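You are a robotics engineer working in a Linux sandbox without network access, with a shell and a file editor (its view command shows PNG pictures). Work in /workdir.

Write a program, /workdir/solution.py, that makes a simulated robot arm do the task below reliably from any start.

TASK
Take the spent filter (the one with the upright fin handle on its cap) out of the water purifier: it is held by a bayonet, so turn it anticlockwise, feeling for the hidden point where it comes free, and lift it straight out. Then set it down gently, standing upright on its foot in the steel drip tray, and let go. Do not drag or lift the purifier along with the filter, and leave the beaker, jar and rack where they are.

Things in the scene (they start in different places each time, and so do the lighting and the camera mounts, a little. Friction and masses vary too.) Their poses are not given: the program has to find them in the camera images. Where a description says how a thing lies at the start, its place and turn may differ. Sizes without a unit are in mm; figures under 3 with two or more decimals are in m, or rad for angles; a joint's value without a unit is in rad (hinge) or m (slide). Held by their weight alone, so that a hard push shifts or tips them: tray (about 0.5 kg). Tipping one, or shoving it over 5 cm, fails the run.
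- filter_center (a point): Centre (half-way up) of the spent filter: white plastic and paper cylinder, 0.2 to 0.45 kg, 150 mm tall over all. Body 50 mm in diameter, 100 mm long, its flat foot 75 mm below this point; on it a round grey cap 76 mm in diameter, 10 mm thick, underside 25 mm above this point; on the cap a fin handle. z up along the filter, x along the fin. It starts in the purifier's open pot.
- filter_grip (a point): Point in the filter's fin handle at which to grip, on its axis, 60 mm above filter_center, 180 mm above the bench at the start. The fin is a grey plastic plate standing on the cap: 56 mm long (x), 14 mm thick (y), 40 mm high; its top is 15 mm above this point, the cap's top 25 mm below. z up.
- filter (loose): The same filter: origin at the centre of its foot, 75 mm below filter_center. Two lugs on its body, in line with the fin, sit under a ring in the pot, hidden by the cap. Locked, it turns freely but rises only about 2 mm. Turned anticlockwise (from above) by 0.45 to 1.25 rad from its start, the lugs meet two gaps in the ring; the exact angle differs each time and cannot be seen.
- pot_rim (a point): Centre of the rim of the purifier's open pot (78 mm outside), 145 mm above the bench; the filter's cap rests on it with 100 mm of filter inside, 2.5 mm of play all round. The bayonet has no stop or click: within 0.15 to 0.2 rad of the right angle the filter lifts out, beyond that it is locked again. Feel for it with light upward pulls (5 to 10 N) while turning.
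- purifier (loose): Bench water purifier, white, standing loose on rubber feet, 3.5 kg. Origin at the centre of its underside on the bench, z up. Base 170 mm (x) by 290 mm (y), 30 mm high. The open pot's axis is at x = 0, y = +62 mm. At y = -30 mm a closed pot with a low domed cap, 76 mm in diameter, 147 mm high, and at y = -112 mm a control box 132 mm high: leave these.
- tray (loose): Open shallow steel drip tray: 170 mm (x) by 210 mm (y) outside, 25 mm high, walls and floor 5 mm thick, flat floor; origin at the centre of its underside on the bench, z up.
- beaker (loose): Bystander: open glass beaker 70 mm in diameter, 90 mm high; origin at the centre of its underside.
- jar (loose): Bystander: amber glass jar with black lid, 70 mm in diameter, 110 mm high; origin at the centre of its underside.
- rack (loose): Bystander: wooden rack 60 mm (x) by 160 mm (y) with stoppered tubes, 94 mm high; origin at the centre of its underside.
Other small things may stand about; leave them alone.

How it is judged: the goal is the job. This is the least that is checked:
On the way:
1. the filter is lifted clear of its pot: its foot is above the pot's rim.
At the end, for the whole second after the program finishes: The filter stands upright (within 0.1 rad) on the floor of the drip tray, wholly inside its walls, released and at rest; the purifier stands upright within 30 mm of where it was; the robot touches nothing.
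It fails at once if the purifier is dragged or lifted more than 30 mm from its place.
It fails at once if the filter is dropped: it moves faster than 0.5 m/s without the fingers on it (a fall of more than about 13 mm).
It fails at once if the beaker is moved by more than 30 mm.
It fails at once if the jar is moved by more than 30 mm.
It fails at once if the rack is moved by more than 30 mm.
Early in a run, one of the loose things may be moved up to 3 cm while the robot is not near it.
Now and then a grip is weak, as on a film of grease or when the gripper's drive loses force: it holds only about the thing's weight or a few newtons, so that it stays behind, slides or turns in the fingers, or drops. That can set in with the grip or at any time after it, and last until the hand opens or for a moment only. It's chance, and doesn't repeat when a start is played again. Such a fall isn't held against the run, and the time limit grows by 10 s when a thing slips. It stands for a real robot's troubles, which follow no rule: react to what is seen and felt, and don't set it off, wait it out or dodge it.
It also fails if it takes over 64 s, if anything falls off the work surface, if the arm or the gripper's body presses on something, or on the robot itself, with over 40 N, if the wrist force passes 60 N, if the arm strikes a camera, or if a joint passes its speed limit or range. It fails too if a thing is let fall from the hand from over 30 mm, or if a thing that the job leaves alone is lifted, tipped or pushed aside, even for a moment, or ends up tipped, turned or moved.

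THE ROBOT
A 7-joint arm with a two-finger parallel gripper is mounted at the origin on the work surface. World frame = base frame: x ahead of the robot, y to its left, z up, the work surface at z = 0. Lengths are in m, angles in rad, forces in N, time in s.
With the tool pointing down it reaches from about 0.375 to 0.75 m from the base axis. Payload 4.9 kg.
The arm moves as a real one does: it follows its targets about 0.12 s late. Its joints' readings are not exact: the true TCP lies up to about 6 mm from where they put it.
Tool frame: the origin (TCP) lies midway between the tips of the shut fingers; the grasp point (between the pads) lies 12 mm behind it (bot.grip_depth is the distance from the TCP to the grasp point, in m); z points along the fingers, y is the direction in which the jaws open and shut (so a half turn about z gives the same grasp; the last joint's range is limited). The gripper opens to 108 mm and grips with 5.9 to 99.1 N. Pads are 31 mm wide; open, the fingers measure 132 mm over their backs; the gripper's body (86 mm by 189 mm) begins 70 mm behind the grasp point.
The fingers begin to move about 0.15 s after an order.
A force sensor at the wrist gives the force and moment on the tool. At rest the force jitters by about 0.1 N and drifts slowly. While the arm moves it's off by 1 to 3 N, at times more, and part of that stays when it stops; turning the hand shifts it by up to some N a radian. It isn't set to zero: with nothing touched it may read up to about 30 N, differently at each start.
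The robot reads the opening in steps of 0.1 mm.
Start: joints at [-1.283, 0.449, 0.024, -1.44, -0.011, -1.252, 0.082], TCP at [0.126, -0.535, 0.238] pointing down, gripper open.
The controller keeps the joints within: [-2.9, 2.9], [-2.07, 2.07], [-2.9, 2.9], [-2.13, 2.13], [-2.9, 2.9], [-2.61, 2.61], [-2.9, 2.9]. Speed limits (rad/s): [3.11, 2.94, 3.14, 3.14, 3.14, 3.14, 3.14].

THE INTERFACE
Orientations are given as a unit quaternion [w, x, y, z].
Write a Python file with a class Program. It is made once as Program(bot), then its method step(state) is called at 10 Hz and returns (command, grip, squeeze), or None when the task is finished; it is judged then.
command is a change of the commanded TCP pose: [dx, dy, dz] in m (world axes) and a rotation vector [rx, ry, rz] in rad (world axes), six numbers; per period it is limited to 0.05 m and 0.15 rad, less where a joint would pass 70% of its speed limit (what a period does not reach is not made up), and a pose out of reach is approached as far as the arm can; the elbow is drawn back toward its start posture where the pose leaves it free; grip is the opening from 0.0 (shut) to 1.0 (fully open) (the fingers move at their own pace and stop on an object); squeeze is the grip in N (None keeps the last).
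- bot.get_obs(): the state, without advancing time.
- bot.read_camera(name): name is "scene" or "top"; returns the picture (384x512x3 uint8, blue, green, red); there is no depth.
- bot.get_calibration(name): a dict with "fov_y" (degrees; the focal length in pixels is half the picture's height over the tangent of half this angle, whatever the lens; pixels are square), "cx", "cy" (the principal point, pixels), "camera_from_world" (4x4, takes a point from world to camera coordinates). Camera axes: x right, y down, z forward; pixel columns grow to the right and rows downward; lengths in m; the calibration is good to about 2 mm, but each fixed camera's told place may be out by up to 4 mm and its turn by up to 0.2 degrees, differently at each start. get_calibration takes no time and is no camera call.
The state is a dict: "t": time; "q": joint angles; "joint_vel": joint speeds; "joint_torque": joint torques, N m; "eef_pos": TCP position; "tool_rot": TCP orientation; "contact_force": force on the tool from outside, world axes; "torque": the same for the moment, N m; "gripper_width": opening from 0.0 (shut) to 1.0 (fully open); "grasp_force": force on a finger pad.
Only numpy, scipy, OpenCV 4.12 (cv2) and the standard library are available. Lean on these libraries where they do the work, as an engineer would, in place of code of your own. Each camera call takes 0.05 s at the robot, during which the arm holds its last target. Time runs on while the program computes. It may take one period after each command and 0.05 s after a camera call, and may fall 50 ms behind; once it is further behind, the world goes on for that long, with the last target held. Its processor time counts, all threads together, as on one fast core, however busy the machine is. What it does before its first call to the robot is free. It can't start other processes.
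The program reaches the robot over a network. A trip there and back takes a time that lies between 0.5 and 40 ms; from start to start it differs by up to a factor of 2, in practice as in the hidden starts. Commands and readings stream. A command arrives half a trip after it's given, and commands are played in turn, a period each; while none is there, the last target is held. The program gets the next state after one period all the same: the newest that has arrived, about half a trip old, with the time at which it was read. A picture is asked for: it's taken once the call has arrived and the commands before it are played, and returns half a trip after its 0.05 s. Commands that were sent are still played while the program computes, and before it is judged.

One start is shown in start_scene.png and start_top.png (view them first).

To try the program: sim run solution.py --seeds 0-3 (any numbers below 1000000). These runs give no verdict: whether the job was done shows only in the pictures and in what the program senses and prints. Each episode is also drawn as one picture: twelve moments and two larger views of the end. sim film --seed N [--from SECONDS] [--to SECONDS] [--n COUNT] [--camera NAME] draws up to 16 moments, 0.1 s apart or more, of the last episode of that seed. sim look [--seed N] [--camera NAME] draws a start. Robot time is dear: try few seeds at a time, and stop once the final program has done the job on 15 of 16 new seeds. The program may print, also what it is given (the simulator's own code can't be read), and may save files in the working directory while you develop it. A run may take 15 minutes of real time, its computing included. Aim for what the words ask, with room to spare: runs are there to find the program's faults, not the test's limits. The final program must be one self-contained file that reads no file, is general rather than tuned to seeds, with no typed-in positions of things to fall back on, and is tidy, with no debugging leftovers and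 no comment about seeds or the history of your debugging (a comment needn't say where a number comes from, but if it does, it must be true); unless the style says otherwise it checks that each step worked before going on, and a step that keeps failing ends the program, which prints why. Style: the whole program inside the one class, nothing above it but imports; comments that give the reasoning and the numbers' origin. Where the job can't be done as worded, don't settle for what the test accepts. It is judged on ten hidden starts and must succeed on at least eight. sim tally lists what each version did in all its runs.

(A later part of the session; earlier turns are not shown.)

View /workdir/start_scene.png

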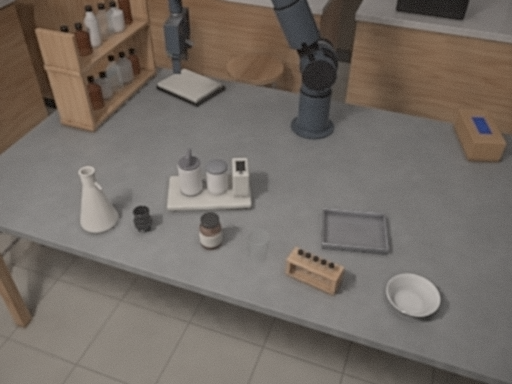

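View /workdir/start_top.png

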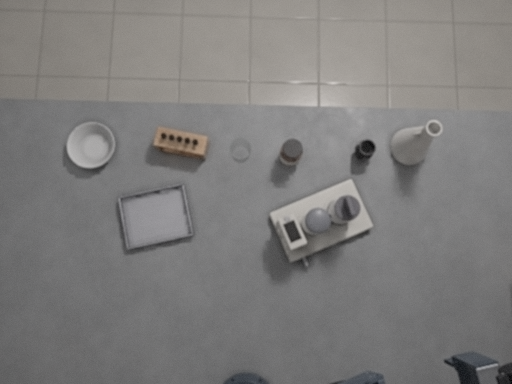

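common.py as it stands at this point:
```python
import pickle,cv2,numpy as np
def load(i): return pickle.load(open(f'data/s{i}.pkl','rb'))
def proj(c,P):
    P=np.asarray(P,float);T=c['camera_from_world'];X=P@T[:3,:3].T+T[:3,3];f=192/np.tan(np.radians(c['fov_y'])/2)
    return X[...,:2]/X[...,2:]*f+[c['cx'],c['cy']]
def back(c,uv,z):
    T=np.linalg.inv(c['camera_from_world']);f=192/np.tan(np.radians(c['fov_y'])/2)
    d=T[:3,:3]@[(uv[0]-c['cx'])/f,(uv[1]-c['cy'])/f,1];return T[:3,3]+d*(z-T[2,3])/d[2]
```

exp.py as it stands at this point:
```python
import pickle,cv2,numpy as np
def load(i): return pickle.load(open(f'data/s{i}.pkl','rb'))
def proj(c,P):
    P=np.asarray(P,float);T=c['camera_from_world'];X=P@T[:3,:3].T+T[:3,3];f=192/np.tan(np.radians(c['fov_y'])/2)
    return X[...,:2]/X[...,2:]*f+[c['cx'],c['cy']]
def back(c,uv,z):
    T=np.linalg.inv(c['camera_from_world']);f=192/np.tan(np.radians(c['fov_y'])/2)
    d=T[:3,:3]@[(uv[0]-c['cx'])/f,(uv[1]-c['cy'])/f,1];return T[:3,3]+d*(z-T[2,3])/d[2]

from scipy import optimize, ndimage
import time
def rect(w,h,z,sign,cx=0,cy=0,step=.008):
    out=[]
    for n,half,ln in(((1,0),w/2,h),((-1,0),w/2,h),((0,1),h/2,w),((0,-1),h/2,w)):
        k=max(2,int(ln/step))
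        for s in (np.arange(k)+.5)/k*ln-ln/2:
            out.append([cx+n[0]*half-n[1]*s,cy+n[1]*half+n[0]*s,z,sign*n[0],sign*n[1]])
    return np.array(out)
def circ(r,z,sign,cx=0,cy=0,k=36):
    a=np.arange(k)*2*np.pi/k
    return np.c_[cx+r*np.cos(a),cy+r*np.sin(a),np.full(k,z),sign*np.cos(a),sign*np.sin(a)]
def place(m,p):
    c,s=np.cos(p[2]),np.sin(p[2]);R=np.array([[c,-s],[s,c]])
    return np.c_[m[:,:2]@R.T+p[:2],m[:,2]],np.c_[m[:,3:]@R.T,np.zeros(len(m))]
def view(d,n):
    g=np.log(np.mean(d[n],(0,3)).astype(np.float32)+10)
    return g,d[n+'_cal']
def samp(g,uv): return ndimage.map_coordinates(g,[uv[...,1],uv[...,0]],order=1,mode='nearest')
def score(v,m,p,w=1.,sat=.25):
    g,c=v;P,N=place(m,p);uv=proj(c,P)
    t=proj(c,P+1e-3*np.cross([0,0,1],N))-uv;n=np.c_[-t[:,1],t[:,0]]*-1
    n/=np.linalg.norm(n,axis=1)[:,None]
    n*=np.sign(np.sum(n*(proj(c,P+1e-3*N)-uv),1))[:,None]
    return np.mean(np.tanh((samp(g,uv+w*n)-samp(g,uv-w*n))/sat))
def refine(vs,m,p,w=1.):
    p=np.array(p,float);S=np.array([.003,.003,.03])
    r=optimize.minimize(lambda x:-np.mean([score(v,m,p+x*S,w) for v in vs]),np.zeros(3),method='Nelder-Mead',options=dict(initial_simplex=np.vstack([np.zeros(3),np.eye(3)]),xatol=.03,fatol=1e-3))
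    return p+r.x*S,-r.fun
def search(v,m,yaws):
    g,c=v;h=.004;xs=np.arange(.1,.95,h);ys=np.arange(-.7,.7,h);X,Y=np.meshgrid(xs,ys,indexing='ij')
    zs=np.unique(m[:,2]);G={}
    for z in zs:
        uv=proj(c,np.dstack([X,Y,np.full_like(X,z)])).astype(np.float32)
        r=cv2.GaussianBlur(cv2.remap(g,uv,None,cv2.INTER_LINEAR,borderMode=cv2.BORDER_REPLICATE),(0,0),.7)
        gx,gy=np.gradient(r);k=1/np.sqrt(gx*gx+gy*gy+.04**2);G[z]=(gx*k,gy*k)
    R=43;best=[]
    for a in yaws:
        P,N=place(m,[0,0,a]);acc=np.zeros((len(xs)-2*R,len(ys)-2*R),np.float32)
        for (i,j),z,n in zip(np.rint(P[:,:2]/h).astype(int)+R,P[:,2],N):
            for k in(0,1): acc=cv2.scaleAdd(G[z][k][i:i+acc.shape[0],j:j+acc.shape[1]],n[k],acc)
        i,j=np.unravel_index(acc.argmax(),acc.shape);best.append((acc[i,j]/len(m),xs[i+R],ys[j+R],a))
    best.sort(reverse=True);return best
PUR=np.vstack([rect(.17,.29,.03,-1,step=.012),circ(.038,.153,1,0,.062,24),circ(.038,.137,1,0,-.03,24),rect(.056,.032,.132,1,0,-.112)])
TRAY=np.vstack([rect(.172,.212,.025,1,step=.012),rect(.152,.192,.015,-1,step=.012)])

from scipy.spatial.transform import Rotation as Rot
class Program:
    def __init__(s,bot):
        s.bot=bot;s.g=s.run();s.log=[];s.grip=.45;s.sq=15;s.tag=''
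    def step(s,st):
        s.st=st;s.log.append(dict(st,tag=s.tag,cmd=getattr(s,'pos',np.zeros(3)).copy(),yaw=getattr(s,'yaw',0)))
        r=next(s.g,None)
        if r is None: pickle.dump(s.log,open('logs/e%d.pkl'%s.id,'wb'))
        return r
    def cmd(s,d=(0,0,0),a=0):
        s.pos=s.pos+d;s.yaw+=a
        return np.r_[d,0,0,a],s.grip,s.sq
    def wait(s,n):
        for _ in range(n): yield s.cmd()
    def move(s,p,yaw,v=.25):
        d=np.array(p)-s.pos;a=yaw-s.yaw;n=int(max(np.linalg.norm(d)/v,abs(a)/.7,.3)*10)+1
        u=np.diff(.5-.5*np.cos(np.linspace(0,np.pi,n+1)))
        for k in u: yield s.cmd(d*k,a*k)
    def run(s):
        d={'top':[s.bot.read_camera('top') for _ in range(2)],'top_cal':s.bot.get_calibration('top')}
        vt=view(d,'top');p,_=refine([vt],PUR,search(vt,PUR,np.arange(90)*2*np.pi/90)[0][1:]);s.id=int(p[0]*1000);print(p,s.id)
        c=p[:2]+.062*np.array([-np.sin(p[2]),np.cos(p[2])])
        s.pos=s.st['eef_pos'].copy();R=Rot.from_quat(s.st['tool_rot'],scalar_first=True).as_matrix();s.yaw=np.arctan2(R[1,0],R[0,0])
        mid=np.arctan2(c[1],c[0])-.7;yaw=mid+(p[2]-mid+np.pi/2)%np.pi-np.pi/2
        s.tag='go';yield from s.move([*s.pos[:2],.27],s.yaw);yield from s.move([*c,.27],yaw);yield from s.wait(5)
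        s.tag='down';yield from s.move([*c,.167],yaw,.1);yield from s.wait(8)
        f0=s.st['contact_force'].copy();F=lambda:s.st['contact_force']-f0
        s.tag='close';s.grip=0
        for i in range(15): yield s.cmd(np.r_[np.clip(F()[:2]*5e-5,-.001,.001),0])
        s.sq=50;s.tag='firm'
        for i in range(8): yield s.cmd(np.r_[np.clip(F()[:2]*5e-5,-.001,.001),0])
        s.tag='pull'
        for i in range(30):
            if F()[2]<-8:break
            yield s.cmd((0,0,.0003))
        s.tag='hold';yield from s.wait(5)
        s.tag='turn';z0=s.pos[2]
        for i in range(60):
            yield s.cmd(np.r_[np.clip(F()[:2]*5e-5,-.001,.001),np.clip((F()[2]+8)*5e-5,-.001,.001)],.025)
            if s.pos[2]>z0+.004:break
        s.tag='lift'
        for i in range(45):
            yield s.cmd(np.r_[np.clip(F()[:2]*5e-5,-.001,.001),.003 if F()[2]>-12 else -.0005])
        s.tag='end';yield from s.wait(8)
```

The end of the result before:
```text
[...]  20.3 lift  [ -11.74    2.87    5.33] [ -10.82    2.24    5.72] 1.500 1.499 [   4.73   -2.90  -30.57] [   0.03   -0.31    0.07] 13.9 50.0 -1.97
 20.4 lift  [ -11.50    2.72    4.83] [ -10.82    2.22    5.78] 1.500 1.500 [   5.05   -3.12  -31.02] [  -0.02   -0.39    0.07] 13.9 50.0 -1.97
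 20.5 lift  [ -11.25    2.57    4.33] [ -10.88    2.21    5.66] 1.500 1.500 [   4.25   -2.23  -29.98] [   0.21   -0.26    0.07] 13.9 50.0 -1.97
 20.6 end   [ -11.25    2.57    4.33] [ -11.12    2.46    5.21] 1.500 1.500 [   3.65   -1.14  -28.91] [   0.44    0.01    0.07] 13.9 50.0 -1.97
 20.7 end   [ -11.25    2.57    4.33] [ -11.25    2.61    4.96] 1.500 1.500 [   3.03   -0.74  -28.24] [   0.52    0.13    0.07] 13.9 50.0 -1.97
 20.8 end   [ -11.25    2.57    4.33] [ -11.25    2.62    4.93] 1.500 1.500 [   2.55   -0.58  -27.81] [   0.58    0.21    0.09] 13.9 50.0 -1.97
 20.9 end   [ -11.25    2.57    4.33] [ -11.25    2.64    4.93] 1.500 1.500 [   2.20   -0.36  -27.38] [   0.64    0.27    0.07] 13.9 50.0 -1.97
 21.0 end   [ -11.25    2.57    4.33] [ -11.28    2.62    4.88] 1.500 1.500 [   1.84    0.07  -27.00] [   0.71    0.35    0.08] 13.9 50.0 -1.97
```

```bash
cd /workdir; python3 - <<'E'
s=open('exp.py').read()
s=s[:s.index("        s.tag='down'")]+'''        np.set_printoptions(suppress=True,precision=2)
        def rd():
            yield from s.wait(3);a=[]
            for i in range(4):
                yield s.cmd();a.append(np.r_[s.st['contact_force'],s.st['torque']])
            return np.mean(a,0)
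        f0=yield from rd();print(f0)
        for a in(.7,1.4,0):
            yield from s.move([*c,.27],yaw+a);print(a,(yield from rd())-f0)
        yield from s.move([*c,.37],yaw);print('up',(yield from rd())-f0)
        yield from s.move([.5,-c[1],.25],yaw);print('over',(yield from rd())-f0)
'''
open('exp2.py','w').write(s)
E
sim run exp2.py --seeds 2-5 | grep -v drawn; sed -n 20,110p logs/e530.pkl.txt | cut -c1-170
```

View /workdir/pics/film_20_1.png

```text
seed 2: ran (17.83 s, 0.31 s of it while the program computed)
  peaks (forces smoothed over 0.04 s; joint_speed as a share of its limit): {'wrist_N': 2.55, 'joint_speed': 0.33}
  printed:
    [0.45841635 0.29222928 1.01034169] 458
    [-0.4  -2.24 -8.76  0.11  0.11 -0.04]
    0.7 [-0.24  0.04  0.01 -0.09  0.03  0.01]
    1.4 [ 0.12 -0.18 -0.27 -0.18  0.01  0.02]
    0 [ 0.14 -0.06  0.03 -0.01 -0.01  0.  ]
    up [-0.03  0.06  0.01 -0.   -0.01  0.01]
    over [0.12 0.18 0.06 0.01 0.   0.01]
seed 3: ran (15.4 s, 0.28 s of it while the program computed)
  peaks (forces smoothed over 0.04 s; joint_speed as a share of its limit): {'wrist_N': 2.56, 'joint_speed': 0.52}
  printed:
    [ 0.48717336 -0.32558267  0.9017025 ] 487
    [ 2.81 -0.38  0.08 -0.01 -0.02  0.02]
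    0.7 [ 0.12  0.32 -0.08  0.01 -0.02  0.01]
    1.4 [ 0.05  0.37  0.1   0.01 -0.02  0.01]
    0 [-0.02  0.2   0.11  0.01 -0.01  0.  ]
    up [ 0.1   0.26 -0.19  0.   -0.01  0.  ]
    over [-0.05  0.17  0.14 -0.01 -0.   -0.  ]
seed 4: ran (18.6 s, 0.17 s of it while the program computed)
  peaks (forces smoothed over 0.04 s; joint_speed as a share of its limit): {'wrist_N': 2.75, 'joint_speed': 0.47}
  printed:
    [0.59956962 0.3216811  0.30168317] 599
    [-6.85 -0.55 -2.24  0.    0.18 -0.06]
    0.7 [ 0.25  0.09 -0.02  0.02  0.01 -0.02]
    1.4 [ 0.08  0.19  0.21  0.01  0.05 -0.  ]
    0 [ 0.23 -0.02  0.03 -0.01 -0.01  0.  ]
    up [-0.    0.18  0.07 -0.    0.    0.  ]
    over [-0.11 -0.01  0.17  0.01  0.01 -0.01]
seed 5: ran (16.05 s, 0.32 s of it while the program computed)
  peaks (forces smoothed over 0.04 s; joint_speed as a share of its limit): {'wrist_N': 2.59, 'joint_speed': 0.32}
  printed:
    [ 0.5611658  -0.34688772  5.99354902] 561
    [ 1.21 -7.72 -1.6  -0.54 -0.09  0.05]
    0.7 [ 0.31 -0.11  0.02  0.03 -0.07  0.18]
    1.4 [ 0.16 -0.03  0.03  0.09 -0.06  0.26]
    0 [ 0.31  0.25  0.11  0.01 -0.04 -0.02]
    up [ 0.35  0.19  0.08  0.02 -0.03 -0.03]
    over [ 0.19  0.13  0.12  0.   -0.02 -0.01]
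4 run
  4.6 down  [   0.00    0.00    0.00] [   0.10   -0.28    0.81] 0.000 -0.000 [   0.13   -0.04   -0.29] [  -0.01   -0.00   -0.00] 48.6 0.0 1.70
  4.7 down  [   0.00    0.00    0.00] [   0.07   -0.26    0.70] 0.000 -0.000 [  -0.06   -0.16   -0.30] [  -0.02   -0.01    0.00] 48.6 0.0 1.70
  4.8 down  [   0.00    0.00    0.00] [   0.02   -0.22    0.59] 0.000 -0.000 [   0.11    0.16   -0.10] [  -0.01   -0.02   -0.01] 48.6 0.0 1.70
  4.9 down  [   0.00    0.00    0.00] [  -0.06   -0.19    0.47] 0.000 -0.000 [   0.00    0.00    0.00] [   0.00    0.00    0.00] 48.6 0.0 1.70
  5.0 close [   0.00    0.00    0.00] [  -0.10   -0.17    0.41] 0.000 0.000 [  -0.03   -0.18   -0.08] [  -0.01   -0.00   -0.01] 48.6 0.0 1.70
  5.1 close [  -0.00   -0.01    0.00] [  -0.13   -0.14    0.40] 0.000 -0.000 [   0.06    0.13   -0.29] [  -0.00   -0.01   -0.01] 46.4 0.0 1.70
  5.2 close [   0.00   -0.00    0.00] [  -0.17   -0.14    0.35] 0.000 -0.000 [   0.07    0.05   -0.10] [  -0.01   -0.01   -0.01] 35.2 0.0 1.70
  5.3 close [   0.01    0.00    0.00] [  -0.04   -0.16    0.34] 0.000 0.000 [   0.29   -0.24   -0.18] [  -0.02   -0.04   -0.02] 22.2 0.0 1.69
  5.4 close [   0.02   -0.01    0.00] [   1.79   -1.16    0.90] 0.000 -0.000 [   3.49   -2.23   -1.53] [  -0.53   -1.00    0.00] 14.0 15.0 1.69
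  5.5 close [   0.19   -0.12    0.00] [   1.80   -1.11    0.87] 0.000 0.000 [   4.71   -3.12    0.15] [  -0.72   -1.11   -0.00] 14.0 15.0 1.69
  5.6 close [   0.43   -0.28    0.00] [   1.81   -1.14    0.84] 0.000 0.000 [   4.29   -2.45    0.92] [  -0.58   -1.01   -0.01] 14.0 15.0 1.69
  5.7 close [   0.64   -0.40    0.00] [   1.83   -1.12    0.83] 0.000 0.000 [   4.60   -2.51    0.92] [  -0.57   -1.08   -0.02] 14.0 15.0 1.69
  5.8 close [   0.87   -0.53    0.00] [   1.85   -1.12    0.77] 0.000 0.000 [   4.64   -2.41    1.65] [  -0.54   -1.08   -0.02] 14.0 15.0 1.69
  5.9 close [   1.11   -0.65    0.00] [   1.85   -1.15    0.75] 0.000 0.000 [   4.53   -2.26    1.93] [  -0.51   -1.06   -0.02] 14.0 15.0 1.69
  6.0 close [   1.33   -0.76    0.00] [   1.89   -1.18    0.73] 0.000 0.000 [   4.25   -2.39    2.32] [  -0.47   -1.06   -0.01] 14.0 15.0 1.69
  6.1 close [   1.55   -0.88    0.00] [   1.91   -1.21    0.72] 0.000 0.000 [   4.40   -2.00    2.89] [  -0.44   -1.04   -0.01] 14.0 15.0 1.69
  6.2 close [   1.77   -0.98    0.00] [   1.91   -1.19    0.67] 0.000 0.000 [   4.33   -1.74    3.42] [  -0.38   -1.01   -0.01] 14.0 15.0 1.69
  6.3 close [   1.98   -1.07    0.00] [   1.98   -1.20    0.67] 0.000 -0.000 [   4.13   -1.64    3.88] [  -0.31   -0.92   -0.02] 14.0 15.0 1.69
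  6.4 close [   2.19   -1.15    0.00] [   1.98   -1.26    0.63] 0.000 -0.000 [   3.61   -1.29    4.71] [  -0.23   -0.81   -0.02] 14.0 15.0 1.69
  6.5 firm  [   2.37   -1.21    0.00] [   2.01   -1.28    0.57] 0.000 0.000 [   3.20   -0.99    5.25] [  -0.11   -0.67   -0.02] 13.9 50.0 1.69
  6.6 firm  [   2.53   -1.26    0.00] [   2.05   -1.26    0.54] 0.000 -0.000 [   2.87   -0.60    5.42] [  -0.05   -0.56   -0.01] 13.9 50.0 1.69
  6.7 firm  [   2.67   -1.29    0.00] [   2.05   -1.28    0.52] 0.000 0.000 [   2.43   -0.68    5.70] [  -0.01   -0.47   -0.01] 13.9 50.0 1.69
  6.8 firm  [   2.79   -1.33    0.00] [   2.10   -1.31    0.55] 0.000 -0.000 [   2.09   -0.51    5.69] [  -0.01   -0.36   -0.00] 13.9 50.0 1.69
  6.9 firm  [   2.90   -1.35    0.00] [   2.11   -1.31    0.51] 0.000 -0.000 [   1.86   -0.42    5.92] [   0.02   -0.31   -0.02] 13.9 50.0 1.69
  7.0 firm  [   2.99   -1.37    0.00] [   2.12   -1.32    0.49] 0.000 -0.000 [   1.73   -0.29    6.06] [   0.05   -0.24   -0.00] 13.9 50.0 1.69
  7.1 firm  [   3.08   -1.39    0.00] [   2.15   -1.33    0.51] 0.000 -0.000 [   1.56   -0.32    6.12] [   0.07   -0.20    0.00] 13.9 50.0 1.69
  7.2 firm  [   3.16   -1.40    0.00] [   2.17   -1.34    0.49] 0.000 -0.000 [   1.36   -0.35    6.21] [   0.08   -0.18   -0.01] 13.9 50.0 1.69
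  7.3 pull  [   3.16   -1.40    0.30] [   2.17   -1.35    0.50] 0.000 -0.000 [   1.17   -0.47    5.39] [   0.04   -0.13    0.00] 13.9 50.0 1.69
  7.4 pull  [   3.16   -1.40    0.60] [   2.17   -1.34    0.54] 0.000 -0.000 [   1.24   -0.69    2.99] [  -0.06   -0.17    0.00] 13.9 50.0 1.69
  7.5 pull  [   3.16   -1.40    0.90] [   2.24   -1.31    0.57] 0.000 -0.000 [   0.59   -0.70    0.05] [  -0.15   -0.10    0.00] 13.9 50.0 1.69
  7.6 pull  [   3.16   -1.40    1.20] [   2.28   -1.28    0.63] 0.000 -0.000 [   0.50   -0.48   -3.24] [  -0.14   -0.15    0.00] 13.9 50.0 1.69
  7.7 pull  [   3.16   -1.40    1.50] [   2.42   -1.20    0.80] 0.000 -0.000 [   0.28   -0.27   -3.28] [  -0.03   -0.08   -0.01] 13.9 50.0 1.69
  7.8 pull  [   3.16   -1.40    1.80] [   2.57   -1.23    1.05] 0.000 -0.000 [  -0.06   -0.07   -2.90] [   0.00   -0.00   -0.00] 13.9 50.0 1.69
  7.9 pull  [   3.16   -1.40    2.10] [   2.72   -1.30    1.28] 0.000 -0.000 [   0.09   -0.07   -3.29] [  -0.00   -0.01   -0.01] 13.9 50.0 1.69
  8.0 pull  [   3.16   -1.40    2.40] [   2.86   -1.38    1.75] 0.000 -0.000 [   0.13    0.02   -3.04] [  -0.01   -0.02   -0.01] 13.9 50.0 1.69
  8.1 pull  [   3.16   -1.40    2.70] [   2.97   -1.50    2.39] 0.000 -0.000 [  -0.01   -0.10   -3.39] [  -0.01    0.01   -0.01] 13.9 50.0 1.69
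  8.2 pull  [   3.16   -1.40    3.00] [   2.96   -1.49    2.51] 0.000 -0.000 [   0.99   -0.59  -10.15] [  -0.17   -0.18   -0.01] 13.9 50.0 1.69
  8.3 hold  [   3.16   -1.40    3.00] [   2.95   -1.46    2.56] 0.000 -0.000 [   1.27   -1.46  -13.58] [  -0.35   -0.30   -0.01] 13.9 50.0 1.69
  8.4 hold  [   3.16   -1.40    3.00] [   2.94   -1.45    2.64] 0.000 -0.000 [   1.72   -1.77  -16.28] [  -0.43   -0.39   -0.01] 13.9 50.0 1.69
  8.5 hold  [   3.16   -1.40    3.00] [   2.91   -1.44    2.65] 0.000 -0.000 [   1.98   -2.06  -18.87] [  -0.50   -0.44   -0.01] 13.9 50.0 1.69
  8.6 hold  [   3.16   -1.40    3.00] [   2.89   -1.44    2.68] 0.000 -0.000 [   1.89   -2.26  -21.55] [  -0.58   -0.47   -0.01] 13.9 50.0 1.69
  8.7 hold  [   3.16   -1.40    3.00] [   2.92   -1.41    2.75] 0.000 -0.000 [   2.05   -2.60  -23.41] [  -0.66   -0.52   -0.01] 13.9 50.0 1.69
  8.8 turn  [   3.26   -1.53    2.23] [   2.97   -1.45    2.90] 0.025 0.003 [   1.95   -2.52  -23.53] [  -0.61   -0.47   -0.14] 13.9 50.0 1.69
  8.9 turn  [   3.36   -1.66    1.45] [   3.07   -1.39    2.93] 0.050 0.021 [  -0.93   -1.09  -21.04] [  -0.18    0.24   -0.13] 13.9 50.0 1.67
  9.0 turn  [   3.31   -1.72    0.80] [   3.05   -1.26    2.56] 0.075 0.045 [  -1.15    0.18  -13.29] [   0.13    0.32   -0.06] 13.9 50.0 1.65
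  9.1 turn  [   3.25   -1.71    0.54] [   3.60   -1.62    2.46] 0.100 0.070 [  -0.62    0.31   -8.55] [   0.18    0.19   -0.03] 13.9 50.0 1.63
  9.2 turn  [   3.22   -1.69    0.51] [   3.97   -2.14    2.38] 0.125 0.095 [   0.33    0.34   -4.59] [   0.09    0.04   -0.02] 13.9 50.0 1.61
  9.3 turn  [   3.24   -1.67    0.68] [   3.95   -2.40    2.24] 0.150 0.120 [   0.38    0.42   -3.30] [  -0.01   -0.01   -0.03] 13.9 50.0 1.58
  9.4 turn  [   3.26   -1.65    0.91] [   3.74   -2.27    2.02] 0.175 0.145 [  -0.10    0.16   -3.87] [  -0.00    0.01   -0.02] 13.9 50.0 1.56
  9.5 turn  [   3.25   -1.65    1.12] [   3.65   -2.16    1.83] 0.200 0.170 [   0.19   -0.05   -3.73] [  -0.00    0.00   -0.00] 13.9 50.0 1.54
  9.6 turn  [   3.26   -1.65    1.33] [   3.66   -2.08    1.83] 0.225 0.195 [   0.08    0.40   -3.11] [  -0.00    0.01   -0.03] 13.9 50.0 1.52
  9.7 turn  [   3.27   -1.63    1.58] [   3.63   -2.05    1.94] 0.250 0.220 [   0.52   -0.05   -3.08] [  -0.02   -0.00   -0.02] 13.9 50.0 1.49
  9.8 turn  [   3.29   -1.63    1.82] [   3.48   -1.96    2.10] 0.275 0.245 [  -0.01   -0.38   -2.66] [   0.02    0.01   -0.03] 13.9 50.0 1.47
  9.9 turn  [   3.29   -1.65    2.09] [   3.40   -1.93    2.30] 0.300 0.270 [  -0.13   -0.18   -4.32] [   0.03    0.03   -0.04] 13.9 50.0 1.45
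 10.0 turn  [   3.28   -1.66    2.28] [   3.16   -1.77    2.37] 0.325 0.295 [   0.01    0.18   -5.57] [   0.08    0.11   -0.04] 13.9 50.0 1.42
 10.1 turn  [   3.29   -1.65    2.40] [   3.12   -1.71    2.42] 0.350 0.320 [   0.52   -0.08   -7.42] [   0.09    0.06   -0.05] 13.9 50.0 1.40
 10.2 turn  [   3.31   -1.65    2.43] [   3.13   -1.68    2.46] 0.375 0.345 [   0.47   -0.02   -8.39] [   0.09    0.02   -0.06] 13.9 50.0 1.38
 10.3 turn  [   3.33   -1.65    2.41] [   3.16   -1.67    2.49] 0.400 0.370 [   0.87   -0.50  -10.12] [   0.11    0.03   -0.07] 13.9 50.0 1.35
 10.4 turn  [   3.38   -1.68    2.30] [   3.13   -1.66    2.47] 0.425 0.395 [   0.46   -0.05  -11.03] [   0.12    0.01   -0.08] 13.9 50.0 1.33
 10.5 turn  [   3.40   -1.68    2.15] [   3.18   -1.67    2.50] 0.450 0.420 [   0.67    0.08  -11.10] [   0.14    0.02   -0.07] 13.9 50.0 1.31
 10.6 turn  [   3.43   -1.68    1.99] [   3.14   -1.73    2.48] 0.475 0.445 [   0.94    0.01  -11.05] [   0.16    0.02   -0.09] 13.9 50.0 1.28
 10.7 turn  [   3.48   -1.68    1.84] [   3.13   -1.75    2.48] 0.500 0.470 [   0.03   -0.10   -9.74] [   0.19    0.06   -0.07] 13.9 50.0 1.26
 10.8 turn  [   3.48   -1.68    1.76] [   3.26   -1.82    2.44] 0.525 0.495 [  -0.41    0.53   -8.94] [   0.20    0.14   -0.07] 13.9 50.0 1.23
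 10.9 turn  [   3.46   -1.66    1.71] [   3.39   -1.93    2.42] 0.550 0.520 [   0.10    0.28   -7.75] [   0.18    0.12   -0.07] 13.9 50.0 1.21
 11.0 turn  [   3.47   -1.64    1.72] [   3.47   -1.99    2.44] 0.575 0.545 [  -0.51   -0.30   -7.29] [   0.18    0.26   -0.08] 13.9 50.0 1.19
 11.1 turn  [   3.44   -1.66    1.76] [   3.36   -2.00    2.37] 0.600 0.570 [  -0.72    0.03   -6.85] [   0.14    0.26   -0.08] 13.9 50.0 1.16
 11.2 turn  [   3.41   -1.66    1.81] [   3.39   -1.98    2.39] 0.625 0.595 [  -0.59    0.05   -6.49] [   0.11    0.25   -0.08] 13.9 50.0 1.14
 11.3 turn  [   3.38   -1.65    1.89] [   3.41   -1.96    2.39] 0.650 0.620 [  -0.70    0.17   -6.77] [   0.13    0.23   -0.07] 13.9 50.0 1.12
 11.4 turn  [   3.34   -1.64    1.95] [   3.37   -1.92    2.43] 0.675 0.645 [  -0.14   -0.13   -7.16] [   0.11    0.24   -0.08] 13.9 50.0 1.09
 11.5 turn  [   3.33   -1.65    1.99] [   3.48   -1.93    2.47] 0.700 0.670 [   0.14   -0.23   -7.25] [   0.10    0.09   -0.07] 13.9 50.0 1.07
 11.6 turn  [   3.34   -1.66    2.03] [   3.62   -1.85    2.51] 0.725 0.695 [   0.07    0.14   -7.30] [   0.09   -0.01   -0.08] 13.9 50.0 1.04
 11.7 turn  [   3.35   -1.65    2.07] [   3.65   -1.87    2.55] 0.750 0.720 [   0.34   -0.08   -7.42] [   0.07   -0.06   -0.08] 13.9 50.0 1.02
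 11.8 turn  [   3.36   -1.66    2.09] [   3.69   -1.93    2.65] 0.775 0.745 [   0.81    0.30   -6.31] [   0.04   -0.07   -0.08] 13.9 50.0 0.99
 11.9 turn  [   3.40   -1.64    2.18] [   3.77   -1.98    2.76] 0.800 0.770 [   1.07    0.31   -5.60] [  -0.03   -0.17   -0.08] 13.9 50.0 0.97
 12.0 turn  [   3.46   -1.63    2.30] [   3.81   -2.02    2.79] 0.825 0.795 [   1.51   -0.44   -6.22] [  -0.04   -0.14   -0.09] 13.9 50.0 0.95
 12.1 turn  [   3.53   -1.65    2.39] [   3.86   -2.03    2.84] 0.850 0.820 [   1.55    0.34   -6.25] [  -0.05   -0.13   -0.09] 13.9 50.0 0.92
 12.2 turn  [   3.61   -1.63    2.48] [   3.76   -2.02    2.98] 0.875 0.845 [   0.76    0.38   -4.58] [  -0.02   -0.09   -0.08] 13.9 50.0 0.90
 12.3 turn  [   3.65   -1.61    2.65] [   3.68   -2.03    3.13] 0.900 0.870 [   0.62    0.05   -2.99] [   0.01    0.04   -0.07] 13.9 50.0 0.87
 12.4 turn  [   3.68   -1.61    2.90] [   3.69   -1.99    3.31] 0.925 0.895 [   0.57   -0.30   -3.05] [   0.02    0.02   -0.07] 13.9 50.0 0.85
 12.5 turn  [   3.71   -1.63    3.14] [   3.73   -1.94    3.47] 0.950 0.920 [   0.12    0.22   -2.78] [   0.01    0.02   -0.08] 13.9 50.0 0.82
 12.6 turn  [   3.71   -1.62    3.41] [   3.74   -1.86    3.65] 0.975 0.945 [   0.37    0.39   -3.06] [   0.00    0.02   -0.08] 13.9 50.0 0.80
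 12.7 turn  [   3.73   -1.60    3.65] [   3.72   -1.86    3.86] 1.000 0.970 [   0.19    0.06   -2.65] [   0.02    0.02   -0.08] 13.9 50.0 0.78
 12.8 turn  [   3.74   -1.59    3.92] [   3.75   -1.82    4.10] 1.025 0.995 [   0.47   -0.03   -3.43] [   0.02    0.02   -0.08] 13.9 50.0 0.75
 12.9 turn  [   3.76   -1.59    4.15] [   3.69   -1.80    4.31] 1.050 1.020 [   1.30    0.30   -3.43] [   0.01    0.03   -0.07] 13.9 50.0 0.73
 13.0 turn  [   3.83   -1.58    4.38] [   3.67   -1.76    4.50] 1.075 1.045 [   0.51   -0.55   -3.05] [   0.01    0.02   -0.09] 13.9 50.0 0.70
 13.1 turn  [   3.85   -1.61    4.62] [   3.67   -1.73    4.72] 1.100 1.070 [   0.29    0.46   -3.42] [   0.01    0.03   -0.08] 13.9 50.0 0.68
 13.2 turn  [   3.87   -1.58    4.85] [   3.61   -1.70    4.87] 1.125 1.095 [   0.28    0.07   -3.05] [   0.01    0.04   -0.08] 13.9 50.0 0.65
 13.3 turn  [   3.88   -1.58    5.10] [   3.58   -1.66    5.08] 1.150 1.120 [   0.82    0.60   -3.27] [   0.01    0.03   -0.10] 13.9 50.0 0.63
 13.4 turn  [   3.92   -1.55    5.34] [   3.57   -1.66    5.32] 1.175 1.145 [   0.23   -0.36   -3.63] [  -0.05    0.12   -0.11] 13.9 50.0 0.60
 13.5 turn  [   3.94   -1.57    5.56] [   3.31   -1.94    5.61] 1.200 1.170 [  -1.32   -0.98   -3.91] [  -0.31    0.46   -0.16] 13.9 50.0 0.58
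 13.6 turn  [   3.87   -1.62    5.76] [   3.00   -2.24    5.81] 1.225 1.194 [  -2.51   -2.70   -4.57] [  -0.62    0.84   -0.22] 13.9 50.0 0.56
```

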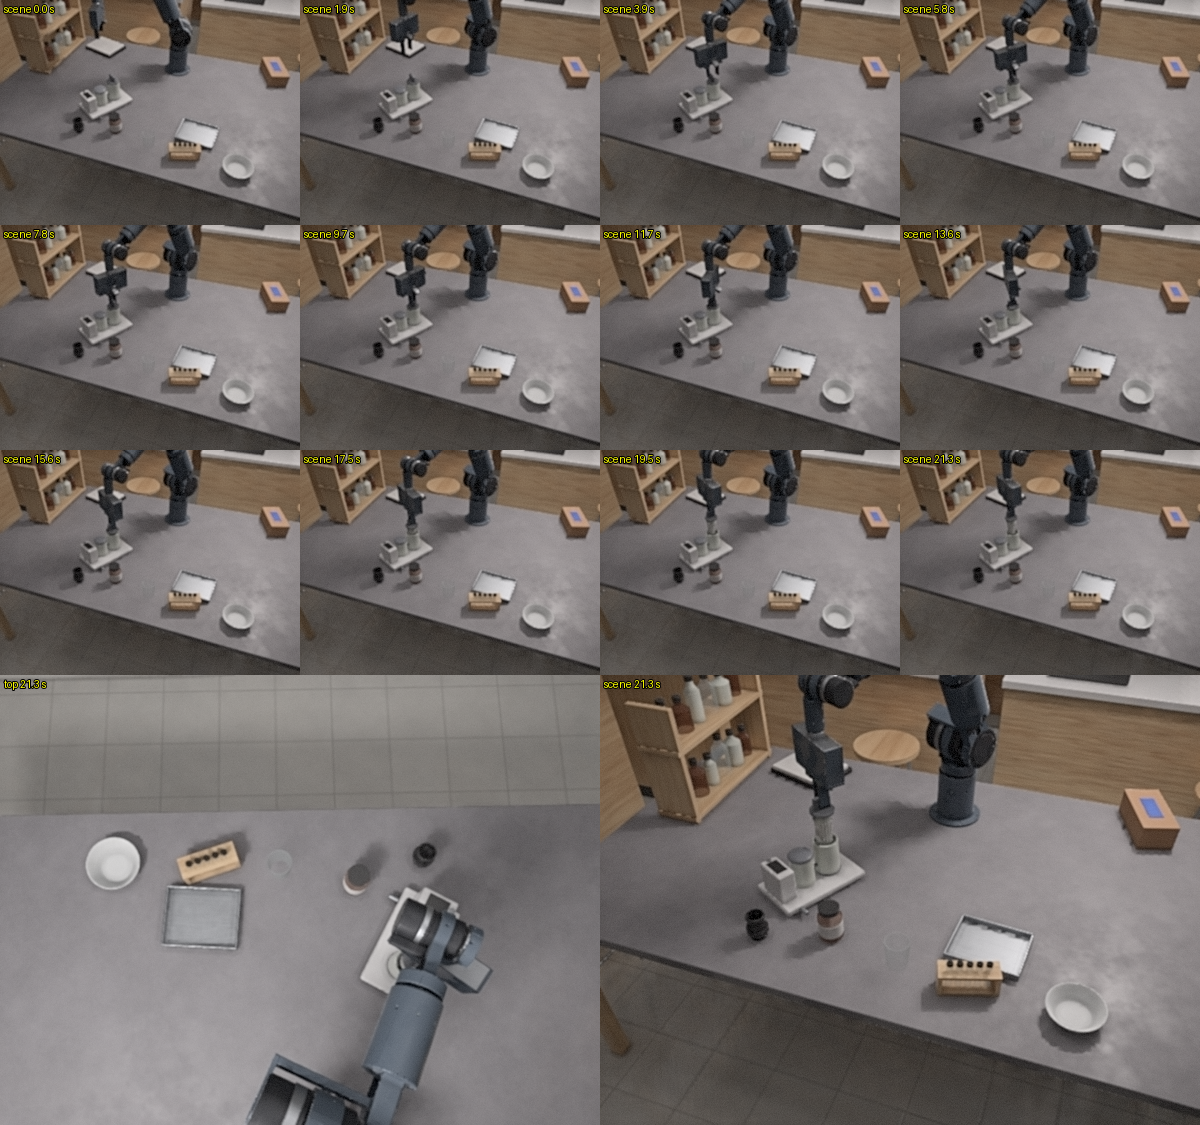

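```bash
cd /workdir; cat > solution.py <<'E'
import cv2
import numpy as np
from scipy import ndimage, optimize
from scipy.spatial.transform import Rotation


class Program:
    """Unlock the purifier's bayonet filter, lift it out and stand it in the drip tray.

    The job is one generator, _job, that yields a command each period. Places on the bench
    and directions in it are complex numbers (x + iy), so a turn is a multiplication.
    """

    class Failed(Exception):
        """A step that cannot be repaired; the text says why."""

    class Slipped(Exception):
        """The filter is not where the fingers should have it."""

    DT = 0.1

    # Sizes from the task's description (m).
    POT = 0.062j            # the open pot's axis in the purifier's frame
    SEATED_FOOT = 0.045     # height of the foot in the pot: rim 145 mm, 100 mm inside
    TRAY_FLOOR = 0.005
    FIN = 0.014             # thickness
    SPAN = 0.108            # the gripper's full opening
    LAST_TURN = 1.45        # the gaps lie at 1.25 rad at most and reach 0.2 rad further

    # The grip point is 135 mm above the foot. Gripping 3 mm below it leaves more fin to slip
    # through, while the tips still clear the cap by 10 mm, more than the arm's 6 mm error.
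    GRIP_ABOVE_FOOT = 0.132
    OPEN = 0.050            # 18 mm each side of the fin; camera and arm errors add up to 15
    SQUEEZE = 50.0          # holds a 10 N pull even at a friction coefficient of 0.1
    PULL = 7.5              # middle of the 5 to 10 N asked for
    RING_FELT = 5.7         # between the pull and the heaviest filter's weight, 4.4 N
    LIFT = 0.140            # 100 mm out of the pot, and 40 in case the fin slides in the fingers
    TRAVEL_Z = 0.27         # finger tips pass 75 mm over the fin's top

    # Pictures are redrawn on horizontal planes that cover the arm's reach, at about the
    # top camera's own resolution.
    CELL = 0.0025
    CORNER = 0.10 - 0.75j
    CELLS = (340, 600)

    def __init__(self, bot):
        self.bot = bot
        self.grip_z = self.GRIP_ABOVE_FOOT - bot.grip_depth    # TCP above the filter's foot
        self.opening, self.squeeze = self.OPEN, self.SQUEEZE
        self.zero = np.zeros(3)
        rows, cols = np.indices(self.CELLS)
        self.grid = self.CORNER + self.CELL * (rows + 1j * cols)
        # Outlines are lists of (height, points, direction in which the picture brightens).
        # The display's size and the height of the dome's edge were read off the pictures.
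        self.purifier_outline = [
            self._rectangle(0.030, 0.170, 0.290, -1),
            self._circle(0.153, 0.038, self.POT),
            self._circle(0.137, 0.038, -0.030j),
            self._rectangle(0.132, 0.056, 0.032, 1, -0.112j, pitch=0.008)]
        self.tray_outline = [self._rectangle(0.025, 0.170, 0.210, 1),
                             self._rectangle(0.020, 0.158, 0.198, 1)]
        self.job = self._job()

    def step(self, state):
        self.state = state
        try:
            return next(self.job, None)
        except self.Failed as why:
            self._say(f"stopped: {why}")
            return None

    def _say(self, text):
        print(f"{self.state['t']:5.1f} s  {text}")

    # ------------------------------------------------------------------ seeing

    @staticmethod
    def _rectangle(z, length, width, sign, centre=0j, pitch=0.012):
        points, normals = [], []
        for normal, depth, side in ((1, length, width), (-1, length, width),
                                    (1j, width, length), (-1j, width, length)):
            n = max(1, int(side / pitch))
            along = ((np.arange(n) + 0.5) / n - 0.5) * side
            points.extend(centre + normal * (depth / 2 + 1j * along))
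            normals.extend([sign * normal] * n)
        return z, np.array(points), np.array(normals)

    @staticmethod
    def _circle(z, radius, centre=0j):
        normals = np.exp(2j * np.pi * np.arange(24) / 24)
        return z, centre + radius * normals, normals

    def _look(self, camera):
        """Log brightness, so that contrast is the same in any light; two frames against noise."""
        frames = [self.bot.read_camera(camera) for _ in range(2)]
        grey = np.mean(frames, axis=(0, 3), dtype=np.float32)
        return np.log(grey + 10), self.bot.get_calibration(camera)

    @staticmethod
    def _sample(view, xy, z):
        """The picture's values at world points, given as a 2-D array."""
        image, cal = view
        focal = image.shape[0] / 2 / np.tan(np.radians(cal["fov_y"]) / 2)
        u, v, w = (r[0] * xy.real + r[1] * xy.imag + r[2] * z + r[3]
                   for r in np.asarray(cal["camera_from_world"])[:3])
        return cv2.remap(image, np.float32(focal * u / w + cal["cx"]),
                         np.float32(focal * v / w + cal["cy"]),
                         cv2.INTER_LINEAR, borderMode=cv2.BORDER_REPLICATE)

    def _edges(self, view, z, order):
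        """Edge directions on the plane at height z. Strong edges count 1, so that glare cannot
        outvote the rest. Order 2 doubles the angle, which forgets which side is the brighter."""
        plane = cv2.GaussianBlur(self._sample(view, self.grid, z), (0, 0), 1.0)
        gx, gy = np.gradient(plane)
        slope = gx + 1j * gy
        return (slope / np.hypot(np.abs(slope), 0.025)) ** order

    def _cell(self, xy):
        at = (xy - self.CORNER) / self.CELL
        return np.array([at.real, at.imag])

    def _find(self, view, outline, order, allowed=None):
        """Place, heading and match (0 to 1) of an outline: all poses coarsely, then a polish."""
        fields = [self._edges(view, z, order) for z, _, _ in outline]
        count = sum(len(points) for _, points, _ in outline)
        # The coarse search takes every second cell, in steps of 4 degrees.
        coarse = [cv2.split(np.dstack([f.real, f.imag])[::2, ::2].astype(np.float32))
                  for f in fields]
        margin = int(max(np.abs(points).max() for _, points, _ in outline) / self.CELL / 2) + 2
        inner = np.s_[2 * margin:-2 * margin:2, 2 * margin:-2 * margin:2]
        places = self.grid[inner]
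        rows, cols = places.shape
        mask = None if allowed is None else np.uint8(allowed[inner])
        best = (-np.inf, 0j, 0.0)
        for yaw in np.radians(np.arange(0, 360 / order, 4)):
            turn = np.exp(1j * yaw)
            votes = np.zeros((rows, cols), np.float32)
            for (re, im), (_, points, normals) in zip(coarse, outline):
                for at, n in zip(points * turn / (2 * self.CELL), (normals * turn) ** order):
                    i, j = round(at.real) + margin, round(at.imag) + margin
                    window = np.s_[i:i + rows, j:j + cols]
                    votes = cv2.scaleAdd(re[window], n.real, cv2.scaleAdd(im[window], n.imag, votes))
            _, top, _, (j, i) = cv2.minMaxLoc(votes, mask)
            if top > best[0]:
                best = (top, places[i, j], yaw)

        def match(place, yaw):
            turn = np.exp(1j * yaw)
            return sum(np.vdot((normals * turn) ** order,
                               ndimage.map_coordinates(f, self._cell(place + points * turn), order=1))
                       for f, (_, points, normals) in zip(fields, outline)).real / count

        return self._polish(match, *best[1:])

    @staticmethod
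    def _polish(match, place, yaw):
        def pose(x):
            return place + 0.003 * (x[0] + 1j * x[1]), yaw + 0.03 * x[2]

        fit = optimize.minimize(
            lambda x: -match(*pose(x)), np.zeros(3), method="Nelder-Mead",
            options={"initial_simplex": np.eye(4, 3), "xatol": 0.05, "fatol": 1e-3})
        return (*pose(fit.x), -fit.fun)

    def _fin_heading(self, view, axis, foot):
        """The fin's top is a light bar on the cap; its two long edges give its heading."""
        yaws = np.radians(np.arange(180))
        along = np.linspace(-0.024, 0.024, 13)
        turn = np.exp(1j * yaws)[:, None]

        def line(centre, offset):
            return self._sample(view, centre + (along + 1j * offset) * turn, foot + 0.150)

        def contrast(centre):
            return sum(np.tanh((line(centre, 0.004 * side) - line(centre, 0.010 * side)) / 0.1)
                       for side in (-1, 1)).mean(axis=1)

        nudges = 0.0015 * np.add.outer([-1, 0, 1], [-1j, 0, 1j]).ravel()
        return yaws[np.argmax(np.max([contrast(axis + n) for n in nudges], axis=0))]

    def _follow(self, before, now, outline, place, yaw):
        """New place, heading and match of a thing, from its own looks in an earlier picture.
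        Comparing one camera with itself cancels that camera's calibration error."""
        def detail(view):
            image, cal = view
            fine = cv2.GaussianBlur(image, (0, 0), 0.8) - cv2.GaussianBlur(image, (0, 0), 2.5)
            return np.tanh(fine / 0.08), cal

        band = np.linspace(-0.012, 0.012, 7)[:, None]
        points = np.concatenate([(p + band * n).ravel() for _, p, n in outline])
        heights = np.concatenate([np.full(len(band) * len(p), z) for z, p, _ in outline])

        def looks(view, places, heading):
            seen = self._sample(view, np.reshape(places, (-1, 1)) + points * np.exp(1j * heading),
                                heights)
            return seen / (np.linalg.norm(seen, axis=1, keepdims=True) + 1e-6)

        template = looks(detail(before), place, yaw)[0]
        now = detail(now)
        steps = np.linspace(-0.04, 0.04, 21)    # a thing may have been moved by 3 cm
        places = place + np.add.outer(steps, 1j * steps).ravel()
        yaws = yaw + np.array([-0.16, -0.08, 0, 0.08, 0.16])
        scores = np.array([looks(now, places, heading) @ template for heading in yaws])
        k, i = np.unravel_index(scores.argmax(), scores.shape)
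        return self._polish(lambda p, heading: looks(now, p, heading)[0] @ template,
                            places[i], yaws[k])
E
cat > t1.py <<'E'
from common import *
import time,solution
class Bot:
    grip_depth=.0115
    def __init__(s,d): s.d=d;s.k=0
    def read_camera(s,n): s.k+=1;return s.d[n][s.k%3]
    def get_calibration(s,n): return s.d[n+'_cal']
if not hasattr(solution.Program,'_job'): solution.Program._job=lambda s:None
if __name__=='__main__':
  for i in range(16):
    P=solution.Program(Bot(load(i)));t0=time.process_time();v=P._look('top')
    p,y,s=P._find(v,P.purifier_outline,1)
    al=abs(P.grid-p)>.15
    q,qy,qs=P._find(v,P.tray_outline,2,al)
    ax=p+P.POT*np.exp(1j*y);f=P._fin_heading(v,ax,.045);t1=time.process_time()-t0
    alt=P._find(v,P.tray_outline,2,al&(abs(P.grid-q)>.04))[2];altp=P._find(v,P.purifier_outline,1,(abs(P.grid-p)>.04))[2]
    t0=time.process_time();r=P._follow(P._look('scene'),P._look('scene'),P.purifier_outline,p,y)
    print(i,np.round(p,4),'%.3f s%.2f alt%.2f'%(y,s,altp),np.round(q,3),'%.2f s%.2f alt%.2f'%(qy,qs,alt),'fin %.2f'%((f-y+np.pi/2)%np.pi-np.pi/2),'t%.2f %.2f'%(t1,time.process_time()-t0),np.round(r[0]-p,4),round(r[2],2))
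E
python3 t1.py
```

```text
0 (0.526+0.1123j) 0.862 s0.80 alt0.52 (0.58-0.249j) 0.18 s0.58 alt0.27 fin 0.06 t0.32 0.10 0j 1.0
1 (0.5303-0.3109j) 0.993 s0.87 alt0.45 (0.609+0.265j) 3.06 s0.72 alt0.73 fin 0.00 t0.30 0.10 0j 1.0
2 (0.4585+0.2916j) 1.010 s0.93 alt0.50 (0.632-0.172j) 2.78 s0.58 alt0.29 fin -0.02 t0.30 0.10 0j 1.0
3 (0.487-0.3258j) 0.896 s0.86 alt0.51 (0.602+0.109j) 2.88 s0.73 alt0.36 fin -0.01 t0.34 0.12 0j 1.0
4 (0.5991+0.3222j) 0.305 s0.83 alt0.46 (0.502-0.13j) 2.87 s0.52 alt0.29 fin -0.03 t0.39 0.09 0j 1.0
5 (0.5613-0.3466j) 5.990 s0.87 alt0.46 (0.545+0.147j) 2.78 s0.67 alt0.32 fin -0.02 t0.31 0.10 0j 1.0
6 (0.4968+0.1827j) 2.315 s0.73 alt0.35 (0.586-0.195j) 2.98 s0.40 alt0.25 fin -0.06 t0.31 0.10 0j 1.0
7 (0.5311-0.2511j) 2.896 s0.90 alt0.44 (0.454+0.285j) 0.27 s0.66 alt0.36 fin -0.03 t0.36 0.10 0j 1.0
8 (0.4404+0.205j) 3.976 s0.83 alt0.40 (0.547-0.228j) 3.04 s0.65 alt0.62 fin -0.03 t0.32 0.10 0j 1.0
9 (0.5338-0.1605j) 0.102 s0.73 alt0.43 (0.48+0.308j) 0.33 s0.72 alt0.34 fin -0.12 t0.31 0.09 0j 1.0
10 (0.4848+0.136j) 1.976 s0.80 alt0.58 (0.579-0.312j) 0.27 s0.62 alt0.27 fin 0.08 t0.31 0.13 0j 1.0
11 (0.5047+0.1598j) 3.203 s0.82 alt0.40 (0.621-0.2j) 2.84 s0.52 alt0.37 fin -0.06 t0.35 0.12 0j 1.0
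12 (0.5716-0.1701j) 4.276 s0.88 alt0.42 (0.432+0.327j) 2.84 s0.60 alt0.63 fin -0.05 t0.36 0.13 0j 1.0
13 (0.5348-0.1276j) 0.238 s0.70 alt0.38 (0.605+0.23j) 2.75 s0.70 alt0.31 fin -0.12 t0.40 0.12 0j 1.0
14 (0.6539-0.1513j) 3.426 s0.82 alt0.43 (0.603+0.317j) 0.18 s0.73 alt0.73 fin -0.01 t0.42 0.11 0j 1.0
15 (0.4919+0.2797j) 3.356 s0.84 alt0.42 (0.479-0.268j) 3.02 s0.71 alt0.33 fin 0.01 t0.35 0.09 0j 1.0
```

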